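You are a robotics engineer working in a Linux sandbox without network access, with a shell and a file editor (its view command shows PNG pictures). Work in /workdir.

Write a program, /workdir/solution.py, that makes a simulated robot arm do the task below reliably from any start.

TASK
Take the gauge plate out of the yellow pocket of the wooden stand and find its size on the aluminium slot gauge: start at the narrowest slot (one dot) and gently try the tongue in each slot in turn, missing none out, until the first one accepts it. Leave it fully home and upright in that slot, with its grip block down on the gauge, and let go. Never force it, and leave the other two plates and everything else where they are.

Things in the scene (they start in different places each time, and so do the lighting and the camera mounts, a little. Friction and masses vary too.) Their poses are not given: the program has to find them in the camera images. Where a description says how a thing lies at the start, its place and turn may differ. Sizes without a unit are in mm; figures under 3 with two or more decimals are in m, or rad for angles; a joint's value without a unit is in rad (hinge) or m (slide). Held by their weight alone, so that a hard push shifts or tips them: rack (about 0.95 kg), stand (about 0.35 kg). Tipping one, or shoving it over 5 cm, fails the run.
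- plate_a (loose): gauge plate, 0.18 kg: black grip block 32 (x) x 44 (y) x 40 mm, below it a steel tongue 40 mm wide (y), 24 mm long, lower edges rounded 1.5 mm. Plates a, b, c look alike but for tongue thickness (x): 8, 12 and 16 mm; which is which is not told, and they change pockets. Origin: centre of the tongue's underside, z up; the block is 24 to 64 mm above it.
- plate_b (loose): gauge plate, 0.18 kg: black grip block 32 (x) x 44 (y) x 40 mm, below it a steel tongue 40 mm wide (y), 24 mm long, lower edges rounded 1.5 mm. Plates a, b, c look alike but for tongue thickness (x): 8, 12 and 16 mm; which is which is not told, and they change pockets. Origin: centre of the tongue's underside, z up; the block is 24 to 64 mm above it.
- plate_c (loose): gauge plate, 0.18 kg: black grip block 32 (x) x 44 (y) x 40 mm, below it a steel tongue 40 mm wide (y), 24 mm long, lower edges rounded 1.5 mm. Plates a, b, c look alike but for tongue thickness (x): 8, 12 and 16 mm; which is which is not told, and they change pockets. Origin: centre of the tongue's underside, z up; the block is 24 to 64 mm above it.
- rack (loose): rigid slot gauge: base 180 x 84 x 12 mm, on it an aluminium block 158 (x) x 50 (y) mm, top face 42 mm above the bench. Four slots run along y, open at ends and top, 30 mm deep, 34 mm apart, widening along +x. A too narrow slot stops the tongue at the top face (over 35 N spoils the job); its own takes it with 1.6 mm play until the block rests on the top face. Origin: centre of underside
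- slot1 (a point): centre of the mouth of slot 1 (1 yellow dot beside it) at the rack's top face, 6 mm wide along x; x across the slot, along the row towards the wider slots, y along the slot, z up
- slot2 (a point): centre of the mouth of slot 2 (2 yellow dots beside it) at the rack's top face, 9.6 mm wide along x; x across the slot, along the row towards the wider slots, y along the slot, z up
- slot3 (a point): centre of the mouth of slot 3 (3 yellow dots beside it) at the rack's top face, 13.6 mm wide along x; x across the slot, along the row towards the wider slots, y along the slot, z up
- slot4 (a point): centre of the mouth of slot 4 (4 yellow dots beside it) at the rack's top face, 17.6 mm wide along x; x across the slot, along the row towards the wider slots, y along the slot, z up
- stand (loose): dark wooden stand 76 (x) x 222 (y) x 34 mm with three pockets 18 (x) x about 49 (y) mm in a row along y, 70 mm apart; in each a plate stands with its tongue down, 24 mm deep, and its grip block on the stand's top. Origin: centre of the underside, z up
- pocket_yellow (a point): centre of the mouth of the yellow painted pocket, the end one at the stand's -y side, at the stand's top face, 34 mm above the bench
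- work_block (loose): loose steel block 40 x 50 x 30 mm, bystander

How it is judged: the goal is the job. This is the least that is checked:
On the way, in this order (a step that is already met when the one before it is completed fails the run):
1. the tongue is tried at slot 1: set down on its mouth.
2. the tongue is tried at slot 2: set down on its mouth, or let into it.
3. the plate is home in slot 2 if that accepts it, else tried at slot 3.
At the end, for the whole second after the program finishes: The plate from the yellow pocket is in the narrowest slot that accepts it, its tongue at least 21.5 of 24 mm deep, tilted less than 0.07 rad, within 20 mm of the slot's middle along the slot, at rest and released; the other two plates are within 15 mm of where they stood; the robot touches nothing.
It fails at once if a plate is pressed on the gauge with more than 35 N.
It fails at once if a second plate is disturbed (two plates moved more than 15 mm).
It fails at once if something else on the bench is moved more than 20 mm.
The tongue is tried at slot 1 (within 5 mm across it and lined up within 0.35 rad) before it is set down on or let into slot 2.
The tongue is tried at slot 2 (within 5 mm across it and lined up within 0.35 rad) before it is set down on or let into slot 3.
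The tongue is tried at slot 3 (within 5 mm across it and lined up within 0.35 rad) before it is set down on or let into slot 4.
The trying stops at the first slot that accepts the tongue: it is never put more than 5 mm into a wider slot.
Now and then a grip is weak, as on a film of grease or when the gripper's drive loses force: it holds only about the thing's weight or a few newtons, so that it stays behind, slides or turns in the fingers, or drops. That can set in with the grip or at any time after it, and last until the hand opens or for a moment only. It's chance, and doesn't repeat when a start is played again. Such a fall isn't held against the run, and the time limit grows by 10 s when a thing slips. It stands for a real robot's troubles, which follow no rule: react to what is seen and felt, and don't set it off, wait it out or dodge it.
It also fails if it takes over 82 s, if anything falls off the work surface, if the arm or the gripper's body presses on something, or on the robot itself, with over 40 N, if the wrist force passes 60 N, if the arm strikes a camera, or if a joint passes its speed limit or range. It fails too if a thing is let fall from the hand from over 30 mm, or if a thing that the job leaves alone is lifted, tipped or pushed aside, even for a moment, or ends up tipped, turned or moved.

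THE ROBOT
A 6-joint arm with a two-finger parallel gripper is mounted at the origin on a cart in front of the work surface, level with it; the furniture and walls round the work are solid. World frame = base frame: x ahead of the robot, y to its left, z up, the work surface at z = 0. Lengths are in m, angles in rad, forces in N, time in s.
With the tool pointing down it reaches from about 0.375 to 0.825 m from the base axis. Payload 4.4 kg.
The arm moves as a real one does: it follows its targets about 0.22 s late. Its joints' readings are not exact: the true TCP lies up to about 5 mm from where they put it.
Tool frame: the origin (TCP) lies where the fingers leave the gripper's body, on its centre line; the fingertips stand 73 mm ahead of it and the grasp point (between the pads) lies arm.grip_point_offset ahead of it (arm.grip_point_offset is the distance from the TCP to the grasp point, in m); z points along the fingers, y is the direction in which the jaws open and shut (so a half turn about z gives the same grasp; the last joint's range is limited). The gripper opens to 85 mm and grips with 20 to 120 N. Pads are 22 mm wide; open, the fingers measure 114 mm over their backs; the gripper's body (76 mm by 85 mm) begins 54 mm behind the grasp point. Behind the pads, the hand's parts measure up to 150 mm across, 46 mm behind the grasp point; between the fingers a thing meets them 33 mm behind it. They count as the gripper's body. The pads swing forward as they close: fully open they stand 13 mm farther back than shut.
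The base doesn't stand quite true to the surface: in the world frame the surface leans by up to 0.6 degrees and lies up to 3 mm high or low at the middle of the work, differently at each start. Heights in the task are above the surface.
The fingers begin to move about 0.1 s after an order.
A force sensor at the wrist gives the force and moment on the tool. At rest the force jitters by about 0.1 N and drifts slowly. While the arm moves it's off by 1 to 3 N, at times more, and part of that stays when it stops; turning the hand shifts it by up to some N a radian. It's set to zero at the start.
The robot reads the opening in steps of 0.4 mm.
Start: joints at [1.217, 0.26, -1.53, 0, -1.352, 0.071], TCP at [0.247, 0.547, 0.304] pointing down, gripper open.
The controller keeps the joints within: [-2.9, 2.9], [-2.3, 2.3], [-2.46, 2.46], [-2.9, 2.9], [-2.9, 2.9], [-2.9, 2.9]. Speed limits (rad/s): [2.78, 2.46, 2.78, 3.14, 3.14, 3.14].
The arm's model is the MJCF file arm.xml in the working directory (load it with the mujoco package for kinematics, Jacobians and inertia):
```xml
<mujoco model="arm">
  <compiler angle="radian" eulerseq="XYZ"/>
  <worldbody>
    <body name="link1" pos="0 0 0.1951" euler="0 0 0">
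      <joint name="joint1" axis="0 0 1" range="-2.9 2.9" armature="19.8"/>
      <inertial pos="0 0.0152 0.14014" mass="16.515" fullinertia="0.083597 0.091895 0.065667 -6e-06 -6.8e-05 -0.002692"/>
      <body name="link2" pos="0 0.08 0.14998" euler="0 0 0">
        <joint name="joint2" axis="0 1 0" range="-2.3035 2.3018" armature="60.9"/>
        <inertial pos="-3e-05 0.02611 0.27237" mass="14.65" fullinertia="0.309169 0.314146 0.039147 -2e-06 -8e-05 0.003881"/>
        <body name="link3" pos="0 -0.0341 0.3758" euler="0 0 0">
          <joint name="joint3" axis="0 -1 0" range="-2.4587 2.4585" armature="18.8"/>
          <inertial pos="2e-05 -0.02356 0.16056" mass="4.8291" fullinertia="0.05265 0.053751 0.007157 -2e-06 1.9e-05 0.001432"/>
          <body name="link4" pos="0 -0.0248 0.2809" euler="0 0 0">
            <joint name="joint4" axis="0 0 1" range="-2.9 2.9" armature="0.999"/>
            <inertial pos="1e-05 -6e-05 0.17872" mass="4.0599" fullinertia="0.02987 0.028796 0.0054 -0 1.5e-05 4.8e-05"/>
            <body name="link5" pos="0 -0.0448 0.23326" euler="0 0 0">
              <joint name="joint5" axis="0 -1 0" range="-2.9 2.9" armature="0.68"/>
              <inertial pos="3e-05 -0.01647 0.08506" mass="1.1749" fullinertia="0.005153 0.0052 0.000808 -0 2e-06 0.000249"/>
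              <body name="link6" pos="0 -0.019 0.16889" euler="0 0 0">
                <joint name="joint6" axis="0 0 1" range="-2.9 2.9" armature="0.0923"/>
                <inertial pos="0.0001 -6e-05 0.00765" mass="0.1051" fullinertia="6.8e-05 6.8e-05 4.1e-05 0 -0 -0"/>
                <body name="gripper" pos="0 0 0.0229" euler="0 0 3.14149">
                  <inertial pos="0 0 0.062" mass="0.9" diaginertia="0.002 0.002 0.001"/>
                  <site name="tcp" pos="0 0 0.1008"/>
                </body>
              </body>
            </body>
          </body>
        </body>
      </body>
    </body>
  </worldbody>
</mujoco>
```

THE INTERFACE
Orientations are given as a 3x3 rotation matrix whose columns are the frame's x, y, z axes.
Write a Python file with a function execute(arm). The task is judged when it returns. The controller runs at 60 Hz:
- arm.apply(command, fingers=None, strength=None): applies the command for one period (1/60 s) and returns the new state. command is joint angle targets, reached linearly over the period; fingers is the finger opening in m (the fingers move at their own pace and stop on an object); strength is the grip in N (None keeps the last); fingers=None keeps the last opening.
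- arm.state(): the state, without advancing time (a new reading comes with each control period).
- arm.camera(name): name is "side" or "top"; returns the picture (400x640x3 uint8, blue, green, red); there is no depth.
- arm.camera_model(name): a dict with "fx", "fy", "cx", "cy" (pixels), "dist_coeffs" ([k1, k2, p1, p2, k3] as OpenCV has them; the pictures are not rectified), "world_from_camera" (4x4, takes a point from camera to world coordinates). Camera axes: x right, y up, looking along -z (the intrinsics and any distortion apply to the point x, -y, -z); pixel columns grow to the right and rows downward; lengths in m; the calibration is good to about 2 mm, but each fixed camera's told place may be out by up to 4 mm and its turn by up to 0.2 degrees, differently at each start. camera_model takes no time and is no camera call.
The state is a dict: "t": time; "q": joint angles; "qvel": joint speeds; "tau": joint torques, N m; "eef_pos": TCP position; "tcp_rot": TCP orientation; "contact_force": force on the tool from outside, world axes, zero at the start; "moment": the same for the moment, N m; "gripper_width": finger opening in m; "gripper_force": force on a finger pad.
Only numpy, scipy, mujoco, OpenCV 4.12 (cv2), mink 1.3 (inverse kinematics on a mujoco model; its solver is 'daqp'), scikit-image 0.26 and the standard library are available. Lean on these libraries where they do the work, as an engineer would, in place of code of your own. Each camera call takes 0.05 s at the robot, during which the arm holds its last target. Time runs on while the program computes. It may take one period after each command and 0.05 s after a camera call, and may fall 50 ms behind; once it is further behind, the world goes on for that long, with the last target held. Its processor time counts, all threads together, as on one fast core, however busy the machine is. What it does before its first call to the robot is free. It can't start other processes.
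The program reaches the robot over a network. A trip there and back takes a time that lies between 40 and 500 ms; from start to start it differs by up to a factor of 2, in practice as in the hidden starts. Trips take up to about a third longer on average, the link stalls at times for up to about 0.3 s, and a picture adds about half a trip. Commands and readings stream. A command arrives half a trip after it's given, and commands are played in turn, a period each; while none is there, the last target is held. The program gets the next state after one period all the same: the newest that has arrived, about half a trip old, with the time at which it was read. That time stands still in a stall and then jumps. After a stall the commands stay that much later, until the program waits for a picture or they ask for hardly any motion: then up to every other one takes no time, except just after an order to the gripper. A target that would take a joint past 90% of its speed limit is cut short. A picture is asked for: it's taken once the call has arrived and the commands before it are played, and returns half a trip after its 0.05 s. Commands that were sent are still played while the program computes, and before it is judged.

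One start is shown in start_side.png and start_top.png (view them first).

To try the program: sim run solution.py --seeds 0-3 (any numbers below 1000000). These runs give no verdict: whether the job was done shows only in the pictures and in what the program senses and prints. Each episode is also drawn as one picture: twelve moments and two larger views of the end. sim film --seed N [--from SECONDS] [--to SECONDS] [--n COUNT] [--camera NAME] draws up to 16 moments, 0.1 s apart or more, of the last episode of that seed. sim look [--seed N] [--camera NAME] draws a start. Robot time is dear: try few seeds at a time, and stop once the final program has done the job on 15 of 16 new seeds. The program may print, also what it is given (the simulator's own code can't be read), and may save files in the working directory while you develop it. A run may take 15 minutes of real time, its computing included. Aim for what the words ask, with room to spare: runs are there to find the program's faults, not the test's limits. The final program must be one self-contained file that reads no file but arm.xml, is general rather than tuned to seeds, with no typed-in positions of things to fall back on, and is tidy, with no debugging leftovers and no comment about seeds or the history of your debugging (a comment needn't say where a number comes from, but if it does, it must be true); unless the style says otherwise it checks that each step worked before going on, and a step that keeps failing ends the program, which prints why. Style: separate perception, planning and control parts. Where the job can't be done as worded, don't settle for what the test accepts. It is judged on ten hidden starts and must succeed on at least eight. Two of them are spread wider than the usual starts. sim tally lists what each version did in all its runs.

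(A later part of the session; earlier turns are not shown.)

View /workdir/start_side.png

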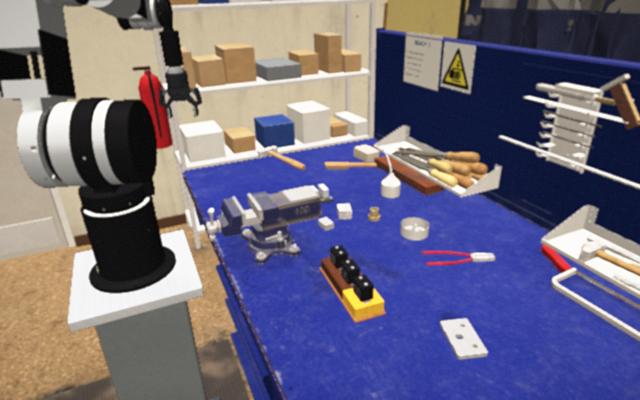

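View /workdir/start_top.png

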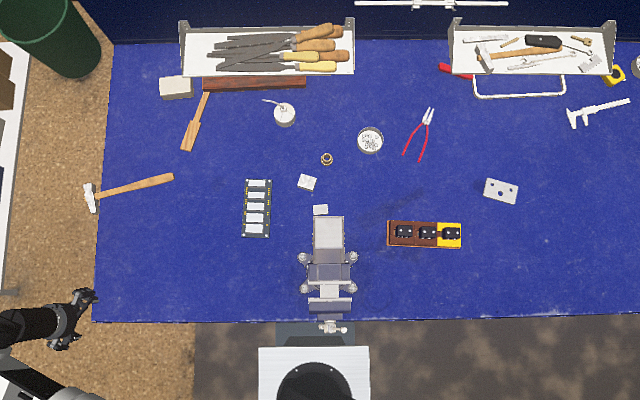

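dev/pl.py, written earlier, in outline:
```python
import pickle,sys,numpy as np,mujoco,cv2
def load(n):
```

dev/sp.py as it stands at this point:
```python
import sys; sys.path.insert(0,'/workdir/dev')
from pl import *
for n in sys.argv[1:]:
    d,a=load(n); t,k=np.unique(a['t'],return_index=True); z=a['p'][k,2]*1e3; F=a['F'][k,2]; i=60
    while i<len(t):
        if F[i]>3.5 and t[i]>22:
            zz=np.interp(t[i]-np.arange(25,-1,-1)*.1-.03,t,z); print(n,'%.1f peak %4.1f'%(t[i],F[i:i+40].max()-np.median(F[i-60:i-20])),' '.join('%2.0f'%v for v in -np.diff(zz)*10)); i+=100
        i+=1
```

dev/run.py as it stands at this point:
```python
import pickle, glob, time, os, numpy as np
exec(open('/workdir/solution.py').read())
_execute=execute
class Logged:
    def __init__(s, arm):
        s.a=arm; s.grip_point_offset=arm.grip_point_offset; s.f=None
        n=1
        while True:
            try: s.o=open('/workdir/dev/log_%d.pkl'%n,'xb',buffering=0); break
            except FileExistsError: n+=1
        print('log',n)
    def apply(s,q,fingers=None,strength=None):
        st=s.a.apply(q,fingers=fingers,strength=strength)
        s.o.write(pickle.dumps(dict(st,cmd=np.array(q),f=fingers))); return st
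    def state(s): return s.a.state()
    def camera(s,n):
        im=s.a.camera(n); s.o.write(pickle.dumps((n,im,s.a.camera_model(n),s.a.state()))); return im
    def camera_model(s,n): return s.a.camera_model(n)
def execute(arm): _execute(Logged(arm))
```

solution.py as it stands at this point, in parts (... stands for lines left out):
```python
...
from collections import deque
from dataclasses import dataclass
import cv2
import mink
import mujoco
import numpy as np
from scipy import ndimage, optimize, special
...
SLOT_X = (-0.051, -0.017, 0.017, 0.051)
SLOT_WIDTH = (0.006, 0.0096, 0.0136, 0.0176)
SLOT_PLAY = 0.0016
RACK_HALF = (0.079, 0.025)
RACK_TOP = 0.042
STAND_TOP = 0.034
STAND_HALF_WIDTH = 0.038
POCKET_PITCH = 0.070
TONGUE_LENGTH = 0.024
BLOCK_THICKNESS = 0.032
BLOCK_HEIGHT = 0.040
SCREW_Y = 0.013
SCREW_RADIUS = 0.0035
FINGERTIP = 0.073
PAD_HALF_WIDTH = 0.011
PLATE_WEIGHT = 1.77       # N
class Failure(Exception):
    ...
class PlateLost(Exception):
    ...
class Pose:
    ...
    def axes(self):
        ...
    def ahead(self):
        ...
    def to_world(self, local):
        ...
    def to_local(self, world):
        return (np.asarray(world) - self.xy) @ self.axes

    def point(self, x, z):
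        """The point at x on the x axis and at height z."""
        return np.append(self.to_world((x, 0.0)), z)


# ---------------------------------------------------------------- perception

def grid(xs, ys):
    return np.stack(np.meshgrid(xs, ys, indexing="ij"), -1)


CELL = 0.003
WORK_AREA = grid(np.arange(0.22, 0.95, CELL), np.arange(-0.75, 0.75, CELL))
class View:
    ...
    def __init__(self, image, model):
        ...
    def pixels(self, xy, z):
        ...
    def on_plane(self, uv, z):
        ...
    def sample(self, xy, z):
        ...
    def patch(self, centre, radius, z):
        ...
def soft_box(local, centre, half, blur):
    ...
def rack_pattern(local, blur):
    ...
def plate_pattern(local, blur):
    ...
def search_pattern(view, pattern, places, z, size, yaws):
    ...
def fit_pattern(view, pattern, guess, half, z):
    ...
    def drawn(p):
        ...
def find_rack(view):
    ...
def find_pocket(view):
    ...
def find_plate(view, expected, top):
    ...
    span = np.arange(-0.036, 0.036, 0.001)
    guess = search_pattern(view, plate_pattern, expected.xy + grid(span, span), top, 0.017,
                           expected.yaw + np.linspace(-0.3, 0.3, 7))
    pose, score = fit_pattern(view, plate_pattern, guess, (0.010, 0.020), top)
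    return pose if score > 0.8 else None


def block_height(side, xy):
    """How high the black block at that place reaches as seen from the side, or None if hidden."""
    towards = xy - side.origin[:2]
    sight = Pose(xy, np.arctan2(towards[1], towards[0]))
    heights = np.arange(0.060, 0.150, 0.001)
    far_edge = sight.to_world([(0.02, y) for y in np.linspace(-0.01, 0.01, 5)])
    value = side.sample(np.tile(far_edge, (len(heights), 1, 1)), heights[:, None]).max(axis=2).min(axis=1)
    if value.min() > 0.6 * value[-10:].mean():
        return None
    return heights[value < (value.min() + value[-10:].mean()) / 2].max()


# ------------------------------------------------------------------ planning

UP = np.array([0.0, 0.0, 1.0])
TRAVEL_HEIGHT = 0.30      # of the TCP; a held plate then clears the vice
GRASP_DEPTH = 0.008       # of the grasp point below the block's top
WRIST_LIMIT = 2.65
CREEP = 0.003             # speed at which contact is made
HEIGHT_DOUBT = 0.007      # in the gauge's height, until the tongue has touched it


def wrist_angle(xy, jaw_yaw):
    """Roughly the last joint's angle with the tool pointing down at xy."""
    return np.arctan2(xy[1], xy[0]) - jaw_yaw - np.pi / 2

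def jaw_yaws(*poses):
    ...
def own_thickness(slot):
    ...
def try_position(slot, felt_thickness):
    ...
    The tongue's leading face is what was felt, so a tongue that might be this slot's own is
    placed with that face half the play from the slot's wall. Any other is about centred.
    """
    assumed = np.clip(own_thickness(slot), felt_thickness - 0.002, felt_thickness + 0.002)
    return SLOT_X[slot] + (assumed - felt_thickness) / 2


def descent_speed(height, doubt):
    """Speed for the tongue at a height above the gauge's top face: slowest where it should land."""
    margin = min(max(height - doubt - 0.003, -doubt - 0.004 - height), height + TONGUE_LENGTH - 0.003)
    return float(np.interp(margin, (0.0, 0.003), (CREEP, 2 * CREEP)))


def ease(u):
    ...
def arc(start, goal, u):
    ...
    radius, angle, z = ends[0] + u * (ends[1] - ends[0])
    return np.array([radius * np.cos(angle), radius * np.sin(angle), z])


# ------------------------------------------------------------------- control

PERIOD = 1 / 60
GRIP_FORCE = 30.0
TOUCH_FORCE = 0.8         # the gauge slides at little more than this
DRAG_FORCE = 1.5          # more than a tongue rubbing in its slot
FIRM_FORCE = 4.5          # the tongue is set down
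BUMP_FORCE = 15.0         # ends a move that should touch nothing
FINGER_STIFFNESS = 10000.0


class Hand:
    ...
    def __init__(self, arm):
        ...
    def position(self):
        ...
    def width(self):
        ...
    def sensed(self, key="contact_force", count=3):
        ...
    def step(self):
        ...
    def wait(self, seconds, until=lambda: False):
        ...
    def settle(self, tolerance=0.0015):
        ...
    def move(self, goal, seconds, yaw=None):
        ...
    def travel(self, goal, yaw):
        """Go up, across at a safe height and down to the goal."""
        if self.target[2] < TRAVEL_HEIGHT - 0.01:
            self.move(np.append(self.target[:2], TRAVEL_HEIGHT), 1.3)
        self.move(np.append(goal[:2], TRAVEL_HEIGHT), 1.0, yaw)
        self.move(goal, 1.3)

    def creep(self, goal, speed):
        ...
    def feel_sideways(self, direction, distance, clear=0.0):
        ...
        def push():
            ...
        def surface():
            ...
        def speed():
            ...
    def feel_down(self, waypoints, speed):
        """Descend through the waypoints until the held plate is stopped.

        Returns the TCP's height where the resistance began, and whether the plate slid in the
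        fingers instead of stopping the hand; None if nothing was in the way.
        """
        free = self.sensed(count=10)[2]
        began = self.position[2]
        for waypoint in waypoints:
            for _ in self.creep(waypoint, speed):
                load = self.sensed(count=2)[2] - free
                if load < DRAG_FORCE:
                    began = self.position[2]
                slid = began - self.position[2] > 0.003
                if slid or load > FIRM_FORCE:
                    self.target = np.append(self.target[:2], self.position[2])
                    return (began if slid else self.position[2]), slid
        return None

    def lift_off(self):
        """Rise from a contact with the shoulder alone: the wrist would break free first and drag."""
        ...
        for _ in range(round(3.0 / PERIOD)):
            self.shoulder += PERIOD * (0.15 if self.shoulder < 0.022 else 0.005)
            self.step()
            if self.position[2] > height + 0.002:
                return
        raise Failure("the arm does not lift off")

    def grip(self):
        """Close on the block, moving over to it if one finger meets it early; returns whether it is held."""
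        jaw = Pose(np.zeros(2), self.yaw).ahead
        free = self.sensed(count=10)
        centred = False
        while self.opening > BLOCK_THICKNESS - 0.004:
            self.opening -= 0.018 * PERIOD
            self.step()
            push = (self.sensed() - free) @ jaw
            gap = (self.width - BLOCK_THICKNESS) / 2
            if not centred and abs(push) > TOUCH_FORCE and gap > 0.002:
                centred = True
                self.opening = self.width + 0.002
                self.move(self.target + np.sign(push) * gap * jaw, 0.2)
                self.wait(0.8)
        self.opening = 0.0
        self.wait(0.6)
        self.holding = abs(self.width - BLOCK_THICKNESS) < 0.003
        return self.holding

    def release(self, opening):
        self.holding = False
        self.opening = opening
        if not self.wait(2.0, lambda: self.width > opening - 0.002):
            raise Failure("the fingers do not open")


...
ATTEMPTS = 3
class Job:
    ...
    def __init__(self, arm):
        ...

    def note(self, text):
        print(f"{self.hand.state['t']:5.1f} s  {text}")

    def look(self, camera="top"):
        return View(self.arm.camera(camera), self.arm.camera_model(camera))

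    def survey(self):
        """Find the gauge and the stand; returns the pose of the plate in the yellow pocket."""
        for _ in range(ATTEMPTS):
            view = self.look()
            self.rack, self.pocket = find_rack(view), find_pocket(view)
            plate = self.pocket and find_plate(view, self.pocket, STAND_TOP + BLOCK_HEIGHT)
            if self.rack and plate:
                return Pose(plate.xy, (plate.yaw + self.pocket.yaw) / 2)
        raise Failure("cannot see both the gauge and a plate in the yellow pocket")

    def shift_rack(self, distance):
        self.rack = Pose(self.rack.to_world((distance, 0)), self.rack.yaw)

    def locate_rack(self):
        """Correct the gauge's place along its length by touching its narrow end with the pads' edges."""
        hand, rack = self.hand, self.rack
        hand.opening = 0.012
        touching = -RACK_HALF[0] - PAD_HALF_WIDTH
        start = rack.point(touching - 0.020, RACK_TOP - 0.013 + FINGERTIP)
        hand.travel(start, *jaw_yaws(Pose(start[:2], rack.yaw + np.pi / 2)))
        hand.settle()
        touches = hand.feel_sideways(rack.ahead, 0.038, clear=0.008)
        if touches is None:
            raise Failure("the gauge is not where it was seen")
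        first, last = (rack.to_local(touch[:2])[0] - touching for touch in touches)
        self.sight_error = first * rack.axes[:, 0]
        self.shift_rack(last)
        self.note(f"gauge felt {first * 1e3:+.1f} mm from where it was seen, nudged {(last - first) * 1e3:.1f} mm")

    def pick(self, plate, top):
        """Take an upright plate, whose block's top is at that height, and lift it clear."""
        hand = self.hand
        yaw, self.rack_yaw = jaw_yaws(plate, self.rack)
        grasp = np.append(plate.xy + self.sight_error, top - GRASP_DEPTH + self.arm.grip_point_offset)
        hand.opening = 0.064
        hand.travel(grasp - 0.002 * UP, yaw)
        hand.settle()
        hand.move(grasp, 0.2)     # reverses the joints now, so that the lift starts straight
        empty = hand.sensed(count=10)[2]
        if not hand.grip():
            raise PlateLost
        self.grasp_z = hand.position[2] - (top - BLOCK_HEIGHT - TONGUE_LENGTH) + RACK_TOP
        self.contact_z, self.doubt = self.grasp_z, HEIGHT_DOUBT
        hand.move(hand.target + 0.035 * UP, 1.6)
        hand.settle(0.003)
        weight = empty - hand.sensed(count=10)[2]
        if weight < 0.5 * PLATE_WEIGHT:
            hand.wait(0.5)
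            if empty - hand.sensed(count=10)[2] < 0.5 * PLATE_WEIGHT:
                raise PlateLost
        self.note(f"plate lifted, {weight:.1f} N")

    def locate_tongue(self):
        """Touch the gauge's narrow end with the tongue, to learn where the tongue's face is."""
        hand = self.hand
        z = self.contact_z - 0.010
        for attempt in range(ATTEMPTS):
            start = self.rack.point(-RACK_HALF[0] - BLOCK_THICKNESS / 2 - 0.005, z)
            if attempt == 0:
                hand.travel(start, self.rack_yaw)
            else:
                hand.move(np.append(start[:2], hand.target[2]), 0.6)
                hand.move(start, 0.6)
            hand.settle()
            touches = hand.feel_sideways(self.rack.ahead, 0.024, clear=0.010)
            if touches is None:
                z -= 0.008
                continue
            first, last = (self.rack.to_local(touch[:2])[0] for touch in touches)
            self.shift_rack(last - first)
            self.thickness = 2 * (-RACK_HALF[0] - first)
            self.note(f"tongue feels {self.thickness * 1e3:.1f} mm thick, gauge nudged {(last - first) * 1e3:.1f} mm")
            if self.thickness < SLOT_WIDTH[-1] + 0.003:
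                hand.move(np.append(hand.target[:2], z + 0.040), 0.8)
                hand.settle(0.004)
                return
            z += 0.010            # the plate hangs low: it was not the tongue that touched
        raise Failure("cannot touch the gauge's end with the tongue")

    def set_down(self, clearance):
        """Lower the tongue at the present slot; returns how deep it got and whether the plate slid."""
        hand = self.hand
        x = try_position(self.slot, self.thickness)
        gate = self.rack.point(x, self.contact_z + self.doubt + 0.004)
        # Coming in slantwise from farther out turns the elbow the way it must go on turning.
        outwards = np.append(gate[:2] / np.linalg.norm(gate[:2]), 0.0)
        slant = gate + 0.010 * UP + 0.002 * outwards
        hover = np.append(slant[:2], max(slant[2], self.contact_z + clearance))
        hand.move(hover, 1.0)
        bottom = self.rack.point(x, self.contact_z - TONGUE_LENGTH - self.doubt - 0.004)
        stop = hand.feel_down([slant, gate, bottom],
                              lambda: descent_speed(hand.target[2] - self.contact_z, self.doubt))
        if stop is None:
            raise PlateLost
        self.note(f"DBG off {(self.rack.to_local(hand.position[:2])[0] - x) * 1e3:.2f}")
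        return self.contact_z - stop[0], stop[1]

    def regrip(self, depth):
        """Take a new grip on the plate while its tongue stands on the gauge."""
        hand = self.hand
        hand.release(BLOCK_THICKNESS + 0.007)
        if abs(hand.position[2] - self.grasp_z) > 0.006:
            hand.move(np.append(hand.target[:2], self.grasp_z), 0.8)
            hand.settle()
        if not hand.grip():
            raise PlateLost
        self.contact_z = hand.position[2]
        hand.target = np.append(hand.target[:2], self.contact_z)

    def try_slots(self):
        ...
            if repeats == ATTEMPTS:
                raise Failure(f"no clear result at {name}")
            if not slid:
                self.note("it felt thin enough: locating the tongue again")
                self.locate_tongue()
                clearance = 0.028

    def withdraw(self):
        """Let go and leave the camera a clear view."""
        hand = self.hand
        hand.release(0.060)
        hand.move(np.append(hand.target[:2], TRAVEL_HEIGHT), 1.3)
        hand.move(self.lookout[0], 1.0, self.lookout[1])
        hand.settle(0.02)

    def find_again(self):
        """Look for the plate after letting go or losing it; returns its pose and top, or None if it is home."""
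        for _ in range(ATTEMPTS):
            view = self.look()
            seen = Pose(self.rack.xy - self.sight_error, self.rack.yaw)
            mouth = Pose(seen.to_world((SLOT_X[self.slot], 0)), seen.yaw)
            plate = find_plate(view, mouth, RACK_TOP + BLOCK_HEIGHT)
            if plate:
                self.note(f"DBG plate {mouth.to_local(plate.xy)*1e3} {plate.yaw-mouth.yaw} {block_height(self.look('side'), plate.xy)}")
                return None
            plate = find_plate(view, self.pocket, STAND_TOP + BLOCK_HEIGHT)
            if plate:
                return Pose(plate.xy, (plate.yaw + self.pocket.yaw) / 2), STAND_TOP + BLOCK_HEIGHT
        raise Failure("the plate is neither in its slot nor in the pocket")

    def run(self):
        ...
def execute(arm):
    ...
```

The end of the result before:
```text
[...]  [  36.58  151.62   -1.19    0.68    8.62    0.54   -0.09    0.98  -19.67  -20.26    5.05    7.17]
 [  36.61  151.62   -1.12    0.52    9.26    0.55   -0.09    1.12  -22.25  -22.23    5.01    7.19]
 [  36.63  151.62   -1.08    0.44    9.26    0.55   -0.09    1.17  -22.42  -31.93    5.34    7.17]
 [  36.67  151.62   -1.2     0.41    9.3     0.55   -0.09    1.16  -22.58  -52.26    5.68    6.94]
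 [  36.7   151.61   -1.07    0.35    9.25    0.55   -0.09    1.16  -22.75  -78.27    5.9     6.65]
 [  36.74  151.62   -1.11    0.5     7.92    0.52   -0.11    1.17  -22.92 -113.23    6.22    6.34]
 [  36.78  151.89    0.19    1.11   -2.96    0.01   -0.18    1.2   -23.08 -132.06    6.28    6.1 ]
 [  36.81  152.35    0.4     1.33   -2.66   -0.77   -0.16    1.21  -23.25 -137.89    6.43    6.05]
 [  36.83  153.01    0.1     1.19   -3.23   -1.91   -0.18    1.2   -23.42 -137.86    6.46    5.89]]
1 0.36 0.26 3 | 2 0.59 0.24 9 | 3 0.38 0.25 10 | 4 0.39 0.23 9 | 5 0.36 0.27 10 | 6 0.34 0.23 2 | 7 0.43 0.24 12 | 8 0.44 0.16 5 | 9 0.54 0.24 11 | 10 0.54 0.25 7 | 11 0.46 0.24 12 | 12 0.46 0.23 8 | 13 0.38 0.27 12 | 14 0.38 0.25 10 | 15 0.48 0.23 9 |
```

```bash
cd /workdir; python - <<'E'
exec(open('dev/ed.py').read())
between("def descent_speed","def ease",'''def descent_speed(reach, height, doubt):
    """Speed for the tongue at a height above the gauge's top face: slowest where it should land.

    The landing force grows with the shoulder's rate of turn, so that rate is what is kept low.
    While the height is in doubt, the whole way down to the gauge is taken with care.
    """
    slow = LANDING_RATE * reach
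    fast = 1.6 * slow if doubt and height > 0 else 2 * CREEP
    from_landing = min(max(height - doubt - 0.003, -doubt - 0.003 - height), height + TONGUE_LENGTH - 0.0025)
    return float(np.interp(from_landing, (0.0, 0.003), (slow, fast)))


''')
rep("CREEP = 0.003             # speed at which contact is made\n","""CREEP = 0.003             # speed of a sideways touch
LANDING_RATE = 0.0048     # speed of a downward touch per metre of reach; slower, the joints judder
""")
rep("""                              lambda: descent_speed(hand.target[2] - self.contact_z, self.doubt))""",
"""                              lambda: descent_speed(reach, hand.target[2] - self.contact_z, self.doubt))""")
rep("""        outwards = np.append(gate[:2] / np.linalg.norm(gate[:2]), 0.0)
""","""        outwards = np.append(gate[:2] / reach, 0.0)
""")
rep("        # Coming in slantwise","        reach = np.linalg.norm(gate[:2])\n        # Coming in slantwise")
rep('''        began = self.position[2]
        for waypoint in waypoints:
            for _ in self.creep(waypoint, speed):
''','''        began = self.position[2]

        def restrained():
            """The target's lead over the arm turns into force on contact, so it is limited."""
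            lead = self.position[2] - self.target[2]
            return speed() if lead < 0.0006 + 0.45 * speed() else speed() / 4

        for waypoint in waypoints:
            for _ in self.creep(waypoint, restrained):
''')
between("def block_height","# -------------------------------------------------------------",'''def block_height(side, xy):
    """How high the black block at that place reaches as seen from the side, or None if it is hidden."""
    towards = xy - side.origin[:2]
    sight = Pose(xy, np.arctan2(towards[1], towards[0]))
    heights = np.arange(0.060, 0.135, 0.001)
    far_edge = sight.to_world([(0.02, y) for y in np.linspace(-0.012, 0.012, 5)])
    value = side.sample(np.tile(far_edge, (len(heights), 1, 1)), heights[:, None]).max(axis=2).min(axis=1)
    darkest = value.argmin()
    above = heights[darkest:][value[darkest:] > value[darkest] + 35]
    return above[0] if len(above) else None


''')
between("    def regrip","    def withdraw",'''    def regrip(self):
        """Take a new grip on the plate while its tongue stands on the gauge."""
        hand = self.hand
        hand.release(LOOSE_OPENING)
        if abs(hand.position[2] - self.grasp_z) > 0.006:
            hand.move(np.append(hand.target[:2], self.grasp_z), 0.8)
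            hand.settle()
        if not hand.grip():
            raise PlateLost
        self.contact_z = hand.position[2]

    def try_slot(self):
        """Try the present slot until the result is clear; returns whether the plate is down in it."""
        name = f"slot {self.slot + 1}"
        for _ in range(ATTEMPTS):
            depth, slid = self.set_down()
            if self.slot > 0 and depth > self.doubt + 0.004:
                self.note(f"{name} accepts the tongue, {depth * 1e3:.1f} mm down")
                return True
            hung_low = depth < -self.doubt - 0.003
            self.contact_z, self.doubt = self.contact_z - depth, 0.0
            if slid or hung_low:
                self.note(f"the plate has slid in the fingers at {name}: gripping it anew")
                self.regrip()
                self.hand.lift_off()
                continue
            self.note(f"{name} stops the tongue DBG {depth*1e3:.1f}")
            self.hand.lift_off()
            if self.slot == 0 or self.thickness > own_thickness(self.slot) + 0.002:
                return False
            self.note("it felt thin enough for this slot: checking the aim")
            self.locate_tongue()
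        raise Failure(f"no clear result at {name}")

    def try_slots(self):
        while not self.try_slot():
            self.slot += 1
            if self.slot == len(SLOT_X):
                raise Failure("no slot accepts the tongue")

''')
rep("def set_down(self, clearance):","def set_down(self):")
rep("max(slant[2], self.contact_z + clearance))","self.contact_z + 0.026) if self.doubt else slant")
between("        z = self.contact_z - 0.010","            hand.settle()\n            touches",'''        z = self.contact_z - 0.010
        for attempt in range(ATTEMPTS):
            start = self.rack.point(-RACK_HALF[0] - BLOCK_THICKNESS / 2 - 0.005, z)
            if attempt == 0 and self.doubt:
                hand.travel(start, self.rack_yaw)
            else:
                hand.move(np.append(start[:2], hand.target[2]), 1.0)
                hand.settle(0.003)
                hand.move(start, 0.6)
''')
rep("np.append(hand.target[:2], z + 0.040), 0.8)","np.append(hand.target[:2], z + (0.038 if self.doubt else 0.025)), 0.8)")
rep("        hand.opening = 0.064\n","        hand.opening = OPENING\n")
rep("        hand.release(0.060)\n","        hand.release(LOOSE_OPENING)     # guides a plate that has a little way to sink\n        hand.wait(0.2)\n        hand.release(OPENING)\n")
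rep("WRIST_LIMIT = 2.65\n","OPENING = 0.062\nLOOSE_OPENING = BLOCK_THICKNESS + 0.007\nWRIST_LIMIT = 2.65\n")
between("    def find_again","def execute",'''    def inspect(self):
        """Find the plate after letting go or losing it.

        Returns None if it is home, else its pose and the height of its top for picking it up.
        """
        home = RACK_TOP + BLOCK_HEIGHT
        rack = Pose(self.rack.xy - self.sight_error, self.rack.yaw)
        for _ in range(ATTEMPTS):
            view = self.look()
            for slot in range(self.slot, max(self.slot - 2, -1), -1):
                mouth = Pose(rack.to_world((SLOT_X[slot], 0)), rack.yaw)
                plate = find_plate(view, mouth, home)
                if plate is None:
                    continue
                height = block_height(self.look("side"), plate.xy)
                self.note(f"DBG plate {mouth.to_local(plate.xy)*1e3} {height}")
                if height is not None and height > home + TONGUE_LENGTH / 2:
                    standing = find_plate(view, plate, home + TONGUE_LENGTH)
                    if standing:
                        return standing, home + TONGUE_LENGTH
                elif slot == self.slot and np.all(np.abs(mouth.to_local(plate.xy)) < (0.006, 0.016)):
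                    return None
            plate = self.plate_in_pocket(view)
            if plate:
                return plate, STAND_TOP + BLOCK_HEIGHT
        raise Failure("the plate is not upright on the gauge or in its pocket, so it cannot be taken again")

    def run(self):
        place = self.survey(), STAND_TOP + BLOCK_HEIGHT
        self.locate_rack()
        for _ in range(ATTEMPTS):
            try:
                self.pick(*place)
                self.locate_tongue()
                self.try_slots()
            except PlateLost:
                self.note("the plate has slipped out of the fingers")
            self.withdraw()
            place = self.inspect()
            if place is None:
                self.note(f"done: the plate is home in slot {self.slot + 1}")
                return
        raise Failure("the plate keeps slipping out of the fingers")


''')
between("    def survey","    def shift_rack",'''    def plate_in_pocket(self, view):
        plate = self.pocket and find_plate(view, self.pocket, STAND_TOP + BLOCK_HEIGHT)
        if plate and np.linalg.norm(plate.xy - self.pocket.xy) < 0.012:
            return Pose(plate.xy, (plate.yaw + self.pocket.yaw) / 2)
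        return None

    def survey(self):
        """Find the gauge and the stand; returns the pose of the plate in the yellow pocket."""
        for _ in range(ATTEMPTS):
            view = self.look()
            self.rack, self.pocket = find_rack(view), find_pocket(view)
            plate = self.plate_in_pocket(view)
            if self.rack and plate:
                return plate
        raise Failure("cannot see both the gauge and a plate in the yellow pocket")

''')
save()
E
cat > dev/fault.py <<'E'
exec(open('/workdir/dev/run.py').read())
MODE=open('/workdir/dev/mode').read().split()
class Faulty(Logged):
    hold=None
    def apply(s,q,fingers=None,strength=None):
        if s.hold and s.hold[0]>0:
            s.hold[0]-=1; fingers=s.hold[1]
        return super().apply(q,fingers,strength)
def execute(arm):
    arm=Faulty(arm); job=Job(arm); h=job.hand; done=set()
    def once(m):
        if m in MODE and m not in done: done.add(m); print('INJECT',m); return True
    g=h.grip
    def grip():
        r=g()
        if once('stay'): arm.hold=[120,0.036]
        return r
    h.grip=grip
    pk=job.pick
    def pick(plate,top):
        global GRASP_DEPTH
        if once('low'):
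            pk(plate,top+0.014); job.grasp_z=job.contact_z=job.grasp_z+0.0
        else: pk(plate,top)
        if once('aim'): job.aim=True
    job.pick=pick
    sd=job.set_down
    def set_down():
        if job.slot==1 and once('miss'): job.shift_rack(0.003)
        d,sl=sd()
        if job.slot==0 and once('slid'): sl=True
        if job.slot==0 and once('stand'): h.release(0.036); h.wait(.3); raise PlateLost
        return d,sl
    job.set_down=set_down
    try: job.run()
    except Failure as f: print('stopped',f)
E
python - <<'E'
import sys; sys.path.insert(0,'/workdir/dev'); sys.path.insert(0,'/workdir')
from pl import *; import solution as S
for n,k in ((10,2),(11,2),(8,1),(9,2),(12,1),(13,3),(14,2),(15,2)):
    d,a=load(n); v0=S.View(*d['pics'][0][1:3]); v1=S.View(*d['pics'][-1][1:3]); r=S.find_rack(v0)
    print(S.block_height(v1,r.to_world((S.SLOT_X[k],0))),end=' ')
E
echo "stay slid" > dev/mode; sim run dev/fault.py --seeds 14 | grep -v drawn
echo "low miss" > dev/mode; sim run dev/fault.py --seeds 9 | grep -v drawn
echo "stand" > dev/mode; sim run dev/fault.py --seeds 11 | grep -v drawn
```

```text
0.08100000000000002 0.08000000000000002 0.07400000000000001 0.08700000000000002 0.08100000000000002 0.07700000000000001 0.07600000000000001 0.07500000000000001 seed 14: stopped at 82.00 s: out of time (82.0 s, 0.25 s of it while the program computed)
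  peaks (forces smoothed over 0.04 s; joint_speed as a share of its limit): {'wrist_N': 16.31, 'joint_speed': 0.48}
  printed:
    log 16
      9.2 s  gauge felt -0.8 mm from where it was seen, nudged 0.9 mm
    INJECT stay
     19.1 s  the plate has slipped out of the fingers
     33.2 s  plate lifted, 1.6 N
     41.6 s  tongue feels 12.2 mm thick, gauge nudged 0.9 mm
     55.2 s  DBG off 0.23
    INJECT slid
     55.2 s  the plate has slid in the fingers at slot 1: gripping it anew
     63.9 s  DBG off 0.06
     63.9 s  slot 1 stops the tongue DBG 0.6
     69.6 s  DBG off -0.01
     69.6 s  slot 2 stops the tongue DBG 0.1
     75.2 s  DBG off 0.00
     75.2 s  slot 3 stops the tongue DBG 0.2
     75.7 s  it felt thin enough for this slot: checking the aim
1 run
seed 9: ran (74.08 s, 0.17 s of it while the program computed)
  peaks (forces smoothed over 0.04 s; joint_speed as a share of its limit): {'wrist_N': 10.69, 'joint_speed': 0.48}
  printed:
    log 17
      6.8 s  gauge felt -6.9 mm from where it was seen, nudged 0.5 mm
    INJECT low
     15.8 s  plate lifted, 1.7 N
     25.5 s  tongue feels 7.5 mm thick, gauge nudged 0.7 mm
     31.5 s  DBG off 0.38
     31.5 s  the plate has slid in the fingers at slot 1: gripping it anew
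     39.3 s  DBG off -0.16
     39.3 s  slot 1 stops the tongue DBG -0.1
    INJECT miss
     44.7 s  DBG off 0.16
     44.7 s  slot 2 stops the tongue DBG 0.5
     45.1 s  it felt thin enough for this slot: checking the aim
     50.9 s  tongue feels 14.9 mm thick, gauge nudged 0.3 mm
     56.8 s  DBG off -0.03
     56.8 s  slot 2 stops the tongue DBG 0.1
     67.7 s  DBG off -0.04
     67.7 s  slot 3 accepts the tongue, 24.0 mm down
     72.2 s  DBG plate [-0.53148453  3.64412336] 0.07500000000000001
     72.2 s  done: the plate is home in slot 3
1 run
seed 11: ran (49.23 s, 0.22 s of it while the program computed)
  peaks (forces smoothed over 0.04 s; joint_speed as a share of its limit): {'wrist_N': 13.76, 'joint_speed': 0.49}
  printed:
    log 18
     11.1 s  gauge felt +3.2 mm from where it was seen, nudged 0.9 mm
     20.2 s  plate lifted, 1.8 N
     29.6 s  tongue feels 8.5 mm thick, gauge nudged 0.8 mm
     41.2 s  DBG off -0.02
    INJECT stand
     41.8 s  the plate has slipped out of the fingers
    stopped the plate is not upright on the gauge or in its pocket, so it cannot be taken again
1 run
```

```bash
cd /workdir; python dev/pl.py 16 53 77; python - <<'E'
import sys; sys.path.insert(0,'/workdir/dev'); sys.path.insert(0,'/workdir')
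from pl import *; import solution as S
d,a=load(18); P=d['pics']; print([p[0] for p in P]); v0=S.View(*P[0][1:3]); r=S.find_rack(v0); u,v=v0.pixels(r.xy,.04).astype(int)
cv2.imwrite('dev/m2.png',np.hstack([cv2.resize(p[1][v-60:v+60,u-50:u+50],None,fx=5,fy=5,interpolation=cv2.INTER_CUBIC) for p in (P[0],P[1])]))
E
```

View /workdir/dev/m.png

View /workdir/dev/m2.png

```text
['top', 'top', 'top', 'top']
```

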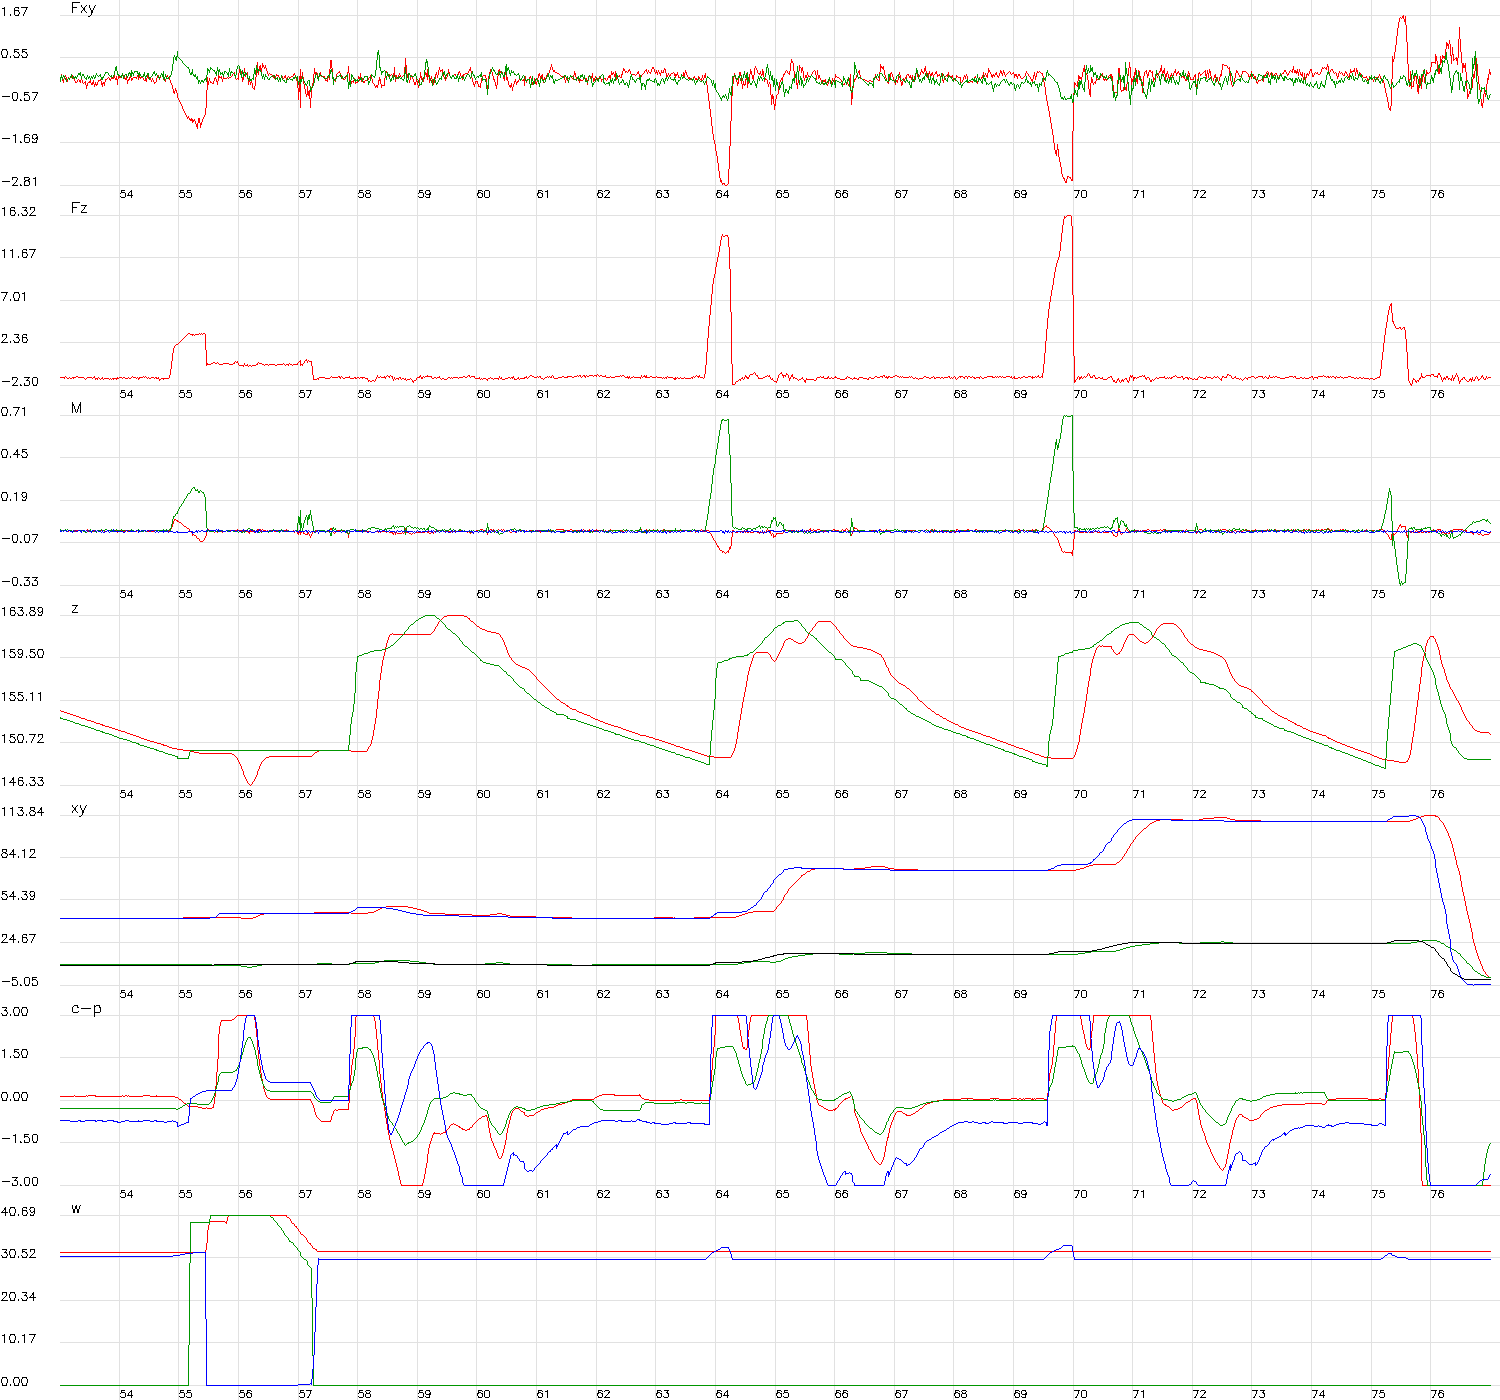

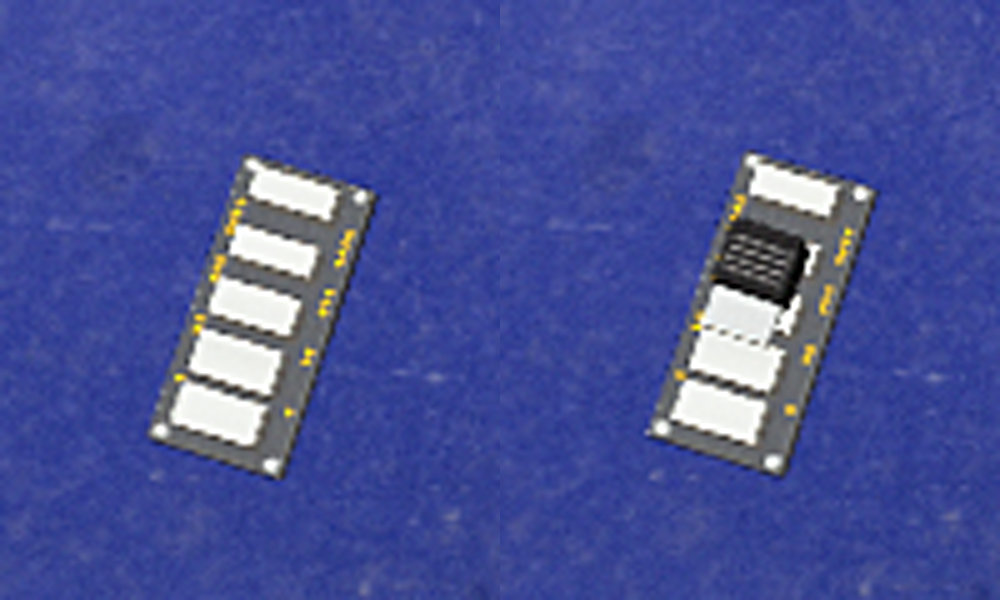

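```bash
cd /workdir; python - <<'E'
exec(open('dev/ed.py').read())
between("    def grip(self)","    def release",'''    def centre(self):
        """Close the fingers to near the block, and move over to it if one of them meets it early."""
        jaw = Pose(np.zeros(2), self.yaw).ahead
        free = self.sensed(count=10)
        while self.opening > BLOCK_THICKNESS + 0.001:
            self.opening -= CLOSING_SPEED * PERIOD
            self.step()
            push = (self.sensed() - free) @ jaw
            gap = (self.width - BLOCK_THICKNESS) / 2
            if abs(push) > TOUCH_FORCE and gap < 0.012:
                self.opening = self.width + 0.002
                self.move(self.target + np.sign(push) * gap * jaw, 0.2)
                self.wait(0.8)
                return

    def grip(self):
        """Close gently on the block."""
        while self.opening > BLOCK_THICKNESS - 0.004:
            self.opening -= CLOSING_SPEED * PERIOD
            self.step()
        self.opening = 0.0
        self.wait(0.5)
        if not self.wait(1.0, lambda: abs(self.width - BLOCK_THICKNESS) < 0.003):
            raise PlateLost
        self.holding = True

''')
rep("GRIP_FORCE = 30.0\n","GRIP_FORCE = 30.0\nCLOSING_SPEED = 0.018\n")
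rep("""        if not hand.grip():
            raise PlateLost
        self.grasp_z""","""        hand.centre()
        hand.grip()
        self.grasp_z""")
rep("""        if not hand.grip():
            raise PlateLost
        self.contact_z""","""        hand.grip()
        self.contact_z""")
between("    def locate_tongue","    def set_down",'''    def carry(self):
        """Bring the plate from where it was lifted to above the bench before the gauge's narrow end."""
        self.hand.travel(self.rack.point(TOUCH_START, self.contact_z - TOUCH_DEPTH), self.rack_yaw)

    def locate_tongue(self):
        """Touch the gauge's narrow end with the tongue, to learn where the tongue's face is.

        The first such touch, set against that of the fingers, also hints at the thickness.
        """
        hand = self.hand
        z = hand.target[2]
        for _ in range(ATTEMPTS):
            hand.settle()
            touches = hand.feel_sideways(self.rack.ahead, 0.024, clear=0.010)
            if touches is None:
                z -= 0.008
            else:
                first, last = (self.rack.to_local(touch[:2])[0] for touch in touches)
                felt = 2 * (-RACK_HALF[0] - first)
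                if felt < BLOCK_THICKNESS - 0.007:
                    self.thickness = self.thickness or felt
                    self.shift_rack(last + self.thickness / 2 + RACK_HALF[0])
                    self.note(f"tongue feels {felt * 1e3:.1f} mm thick, gauge nudged {(last - first) * 1e3:.1f} mm")
                    hand.move(np.append(hand.target[:2], z + (0.034 if self.doubt else 0.025)), 0.7)
                    hand.settle(0.005)
                    return
                self.shift_rack(last - first)
                z += 0.010        # the plate hangs low: it was not the tongue that touched
            hand.move(self.rack.point(TOUCH_START, hand.target[2]), 0.6)
            hand.move(self.rack.point(TOUCH_START, z), 0.6)
        raise Failure("cannot touch the gauge's end with the tongue")

    def check_aim(self):
        """Go back from above a slot to the narrow end and locate the tongue again."""
        hand = self.hand
        hand.move(np.append(hand.target[:2], self.contact_z + 0.016), 0.3)
        hand.move(self.rack.point(TOUCH_START, hand.target[2]), 1.0)
        hand.settle(0.003)
        hand.move(self.rack.point(TOUCH_START, self.contact_z - TOUCH_DEPTH), 0.6)
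        self.locate_tongue()

''')
rep("to above the bench before the gauge's narrow end","to just before the gauge's narrow end")
rep("WRIST_LIMIT = 2.65\n","""TOUCH_START = -RACK_HALF[0] - BLOCK_THICKNESS / 2 - 0.005     # even the block clears the gauge here
TOUCH_DEPTH = 0.010       # of the tongue below the gauge's top when it touches the end
WRIST_LIMIT = 2.65
""")
between("    def try_slot(self)","    def try_slots",'''    def try_slot(self):
        """Try the present slot; returns whether the plate is down in it.

        If it stops a tongue that felt thin enough, it gets a second try with a fresh aim.
        """
        name = f"slot {self.slot + 1}"
        for last_try in (False, True):
            depth, slid = self.set_down()
            if self.slot > 0 and depth > self.doubt + 0.004:
                self.note(f"{name} accepts the tongue, {depth * 1e3:.1f} mm down")
                return True
            self.note(f"{name} stops the tongue DBG {depth*1e3:.1f}")
            hung_low = depth < -self.doubt - 0.003
            self.contact_z, self.doubt = self.contact_z - depth, 0.0
            if slid or hung_low:
                self.note("the plate has slid in the fingers: gripping it anew")
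                self.regrip()
            self.hand.lift_off()
            if last_try or self.slot == 0 or self.thickness > own_thickness(self.slot) + 0.002:
                return False
            self.check_aim()

''')
rep("self.contact_z + 0.026)","self.contact_z + 0.023)")
rep("hand.move(hover, 1.0)","hand.move(hover, 0.9)")
rep("                self.locate_tongue()\n                self.try_slots()","                self.carry()\n                self.locate_tongue()\n                self.try_slots()")
between("        if self.target[2] < TRAVEL_HEIGHT - 0.01:","    def creep",'''        seconds = 1.3 if self.holding else 1.0
        if self.target[2] < TRAVEL_HEIGHT - 0.01:
            self.move(np.append(self.target[:2], TRAVEL_HEIGHT), seconds)
        self.move(np.append(goal[:2], TRAVEL_HEIGHT), 1.0, yaw)
        self.move(goal, 1.2)

''')
save()
E
echo "slid" > dev/mode; sim run dev/fault.py --seeds 12 | grep -v drawn
echo "low miss" > dev/mode; sim run dev/fault.py --seeds 9 | grep -v drawn
echo "stand" > dev/mode; sim run dev/fault.py --seeds 7 | grep -v drawn; python dev/sp.py 19 20 21
```

```text
seed 12: ran (65.78 s, 0.14 s of it while the program computed)
  peaks (forces smoothed over 0.04 s; joint_speed as a share of its limit): {'wrist_N': 16.79, 'joint_speed': 0.49}
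  printed:
    log 19
      9.3 s  gauge felt -2.1 mm from where it was seen, nudged 0.7 mm
     18.0 s  plate lifted, 1.9 N
     26.0 s  tongue feels 16.5 mm thick, gauge nudged 0.6 mm
     37.0 s  DBG off 0.32
    INJECT slid
     37.0 s  slot 1 stops the tongue DBG 2.7
     37.0 s  the plate has slid in the fingers: gripping it anew
     42.9 s  DBG off -0.04
     42.9 s  slot 2 stops the tongue DBG -2.4
     48.3 s  DBG off -0.03
     48.3 s  slot 3 stops the tongue DBG -0.0
     58.6 s  DBG off -0.07
     58.6 s  slot 4 accepts the tongue, 23.8 mm down
    stopped the plate is not upright on the gauge or in its pocket, so it cannot be taken again
1 run
seed 9: ran (62.78 s, 0.19 s of it while the program computed)
  peaks (forces smoothed over 0.04 s; joint_speed as a share of its limit): {'wrist_N': 13.12, 'joint_speed': 0.48}
  printed:
    log 20
      6.8 s  gauge felt -6.9 mm from where it was seen, nudged 0.4 mm
    INJECT low
     15.2 s  plate lifted, 1.9 N
     24.8 s  tongue feels 7.3 mm thick, gauge nudged 0.7 mm
     29.9 s  DBG off 0.46
     29.9 s  slot 1 stops the tongue DBG -13.2
     29.9 s  the plate has slid in the fingers: gripping it anew
    INJECT miss
     37.7 s  DBG off 0.17
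     37.7 s  slot 2 stops the tongue DBG 0.4
     45.1 s  tongue feels 14.5 mm thick, gauge nudged 0.6 mm
     56.3 s  DBG off 0.15
     56.3 s  slot 2 accepts the tongue, 23.7 mm down
     60.9 s  DBG plate [1.0293175 4.062112 ] 0.07200000000000001
     60.9 s  done: the plate is home in slot 2
1 run
seed 7: ran (92.65 s, 0.24 s of it while the program computed)
  peaks (forces smoothed over 0.04 s; joint_speed as a share of its limit): {'wrist_N': 14.76, 'joint_speed': 0.51}
  printed:
    log 21
      9.4 s  gauge felt -0.8 mm from where it was seen, nudged 0.8 mm
     18.6 s  plate lifted, 1.6 N
     27.4 s  tongue feels 12.4 mm thick, gauge nudged 0.8 mm
     35.7 s  DBG off 0.24
    INJECT stand
     36.4 s  the plate has slipped out of the fingers
     41.2 s  DBG plate [1.10887832 5.07266597] 0.10200000000000004
     48.9 s  plate lifted, 1.7 N
     57.2 s  tongue feels 12.5 mm thick, gauge nudged 0.6 mm
     67.6 s  DBG off -0.01
     67.6 s  slot 1 stops the tongue DBG -0.2
     74.4 s  DBG off -0.20
     74.4 s  slot 2 stops the tongue DBG 0.4
     74.4 s  the plate has slid in the fingers: gripping it anew
     86.8 s  DBG off 0.16
     86.8 s  slot 3 accepts the tongue, 23.9 mm down
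     90.6 s  DBG plate [-0.13232134  0.06054554] 0.08000000000000002
     90.6 s  done: the plate is home in slot 3
1 run
19 37.0 peak 17.3  3  3  3  3  3  3  3  3  3  3  3  3  3  3  3  3  3  2  3  3  3  2  1  1  1
19 42.9 peak  9.9  0 -0  1  7  9  6  2  0 -0  3 13 14  7  3  3  4  5  5  5  4  4  3  3  3  3
19 48.3 peak 17.9  9 14 11  4  2  3  4  3  7  8  5  4  1  0  0  1  3  7  6  3  1  1  1  2  6
19 58.6 peak 11.5  6  6  6  6  6  6  6  6  6  6  6  6  5  3  3  3  4  5  4  3  3  3  3  4  3
20 29.9 peak 13.8 -0  0  1  5  8  5  1  0  0 -0  1 13 12  4  0  2  3  3  4  7  6  4  2  2  3
20 31.8 peak  6.3  6  7  5  3  2  3  2  1  0  0  0 -0  4  4  5 18 32 34 25 10  0  0 -0  0 -0
20 37.7 peak 11.7  9  3  3  6  6  6  4  4  3  3  3  3  2  2  2  1  1  2  3  3  3  3  3  3  2
20 56.3 peak 12.5  6  6  6  6  6  6  6  6  6  6  5  5  4  4  4  4  3  3  2  3  3  3  3  3  3
21 35.7 peak 16.9  3  3  3  2  3  3  2  2  2  2  2  2  2  2  2  2  2  3  3  2  2  2  2  2  2
21 46.8 peak  9.3 156 96 34  3  1  2  1  0 -0  0  0  0 -2 -5 -4 -1 -0 -0 -1  0  0 -0  0  0 -0
21 75.5 peak  4.3  2  2  3  2  1  2  2  2  2  6  6  2  2  2  2  2  3  1 -0  0 -0 -0  0 -0 -0
21 86.8 peak 12.4  6  6  6  6  6  6  6  6  6  6  5  4  4  4  4  3  3  2  3  3  3  3  2  3  3
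```

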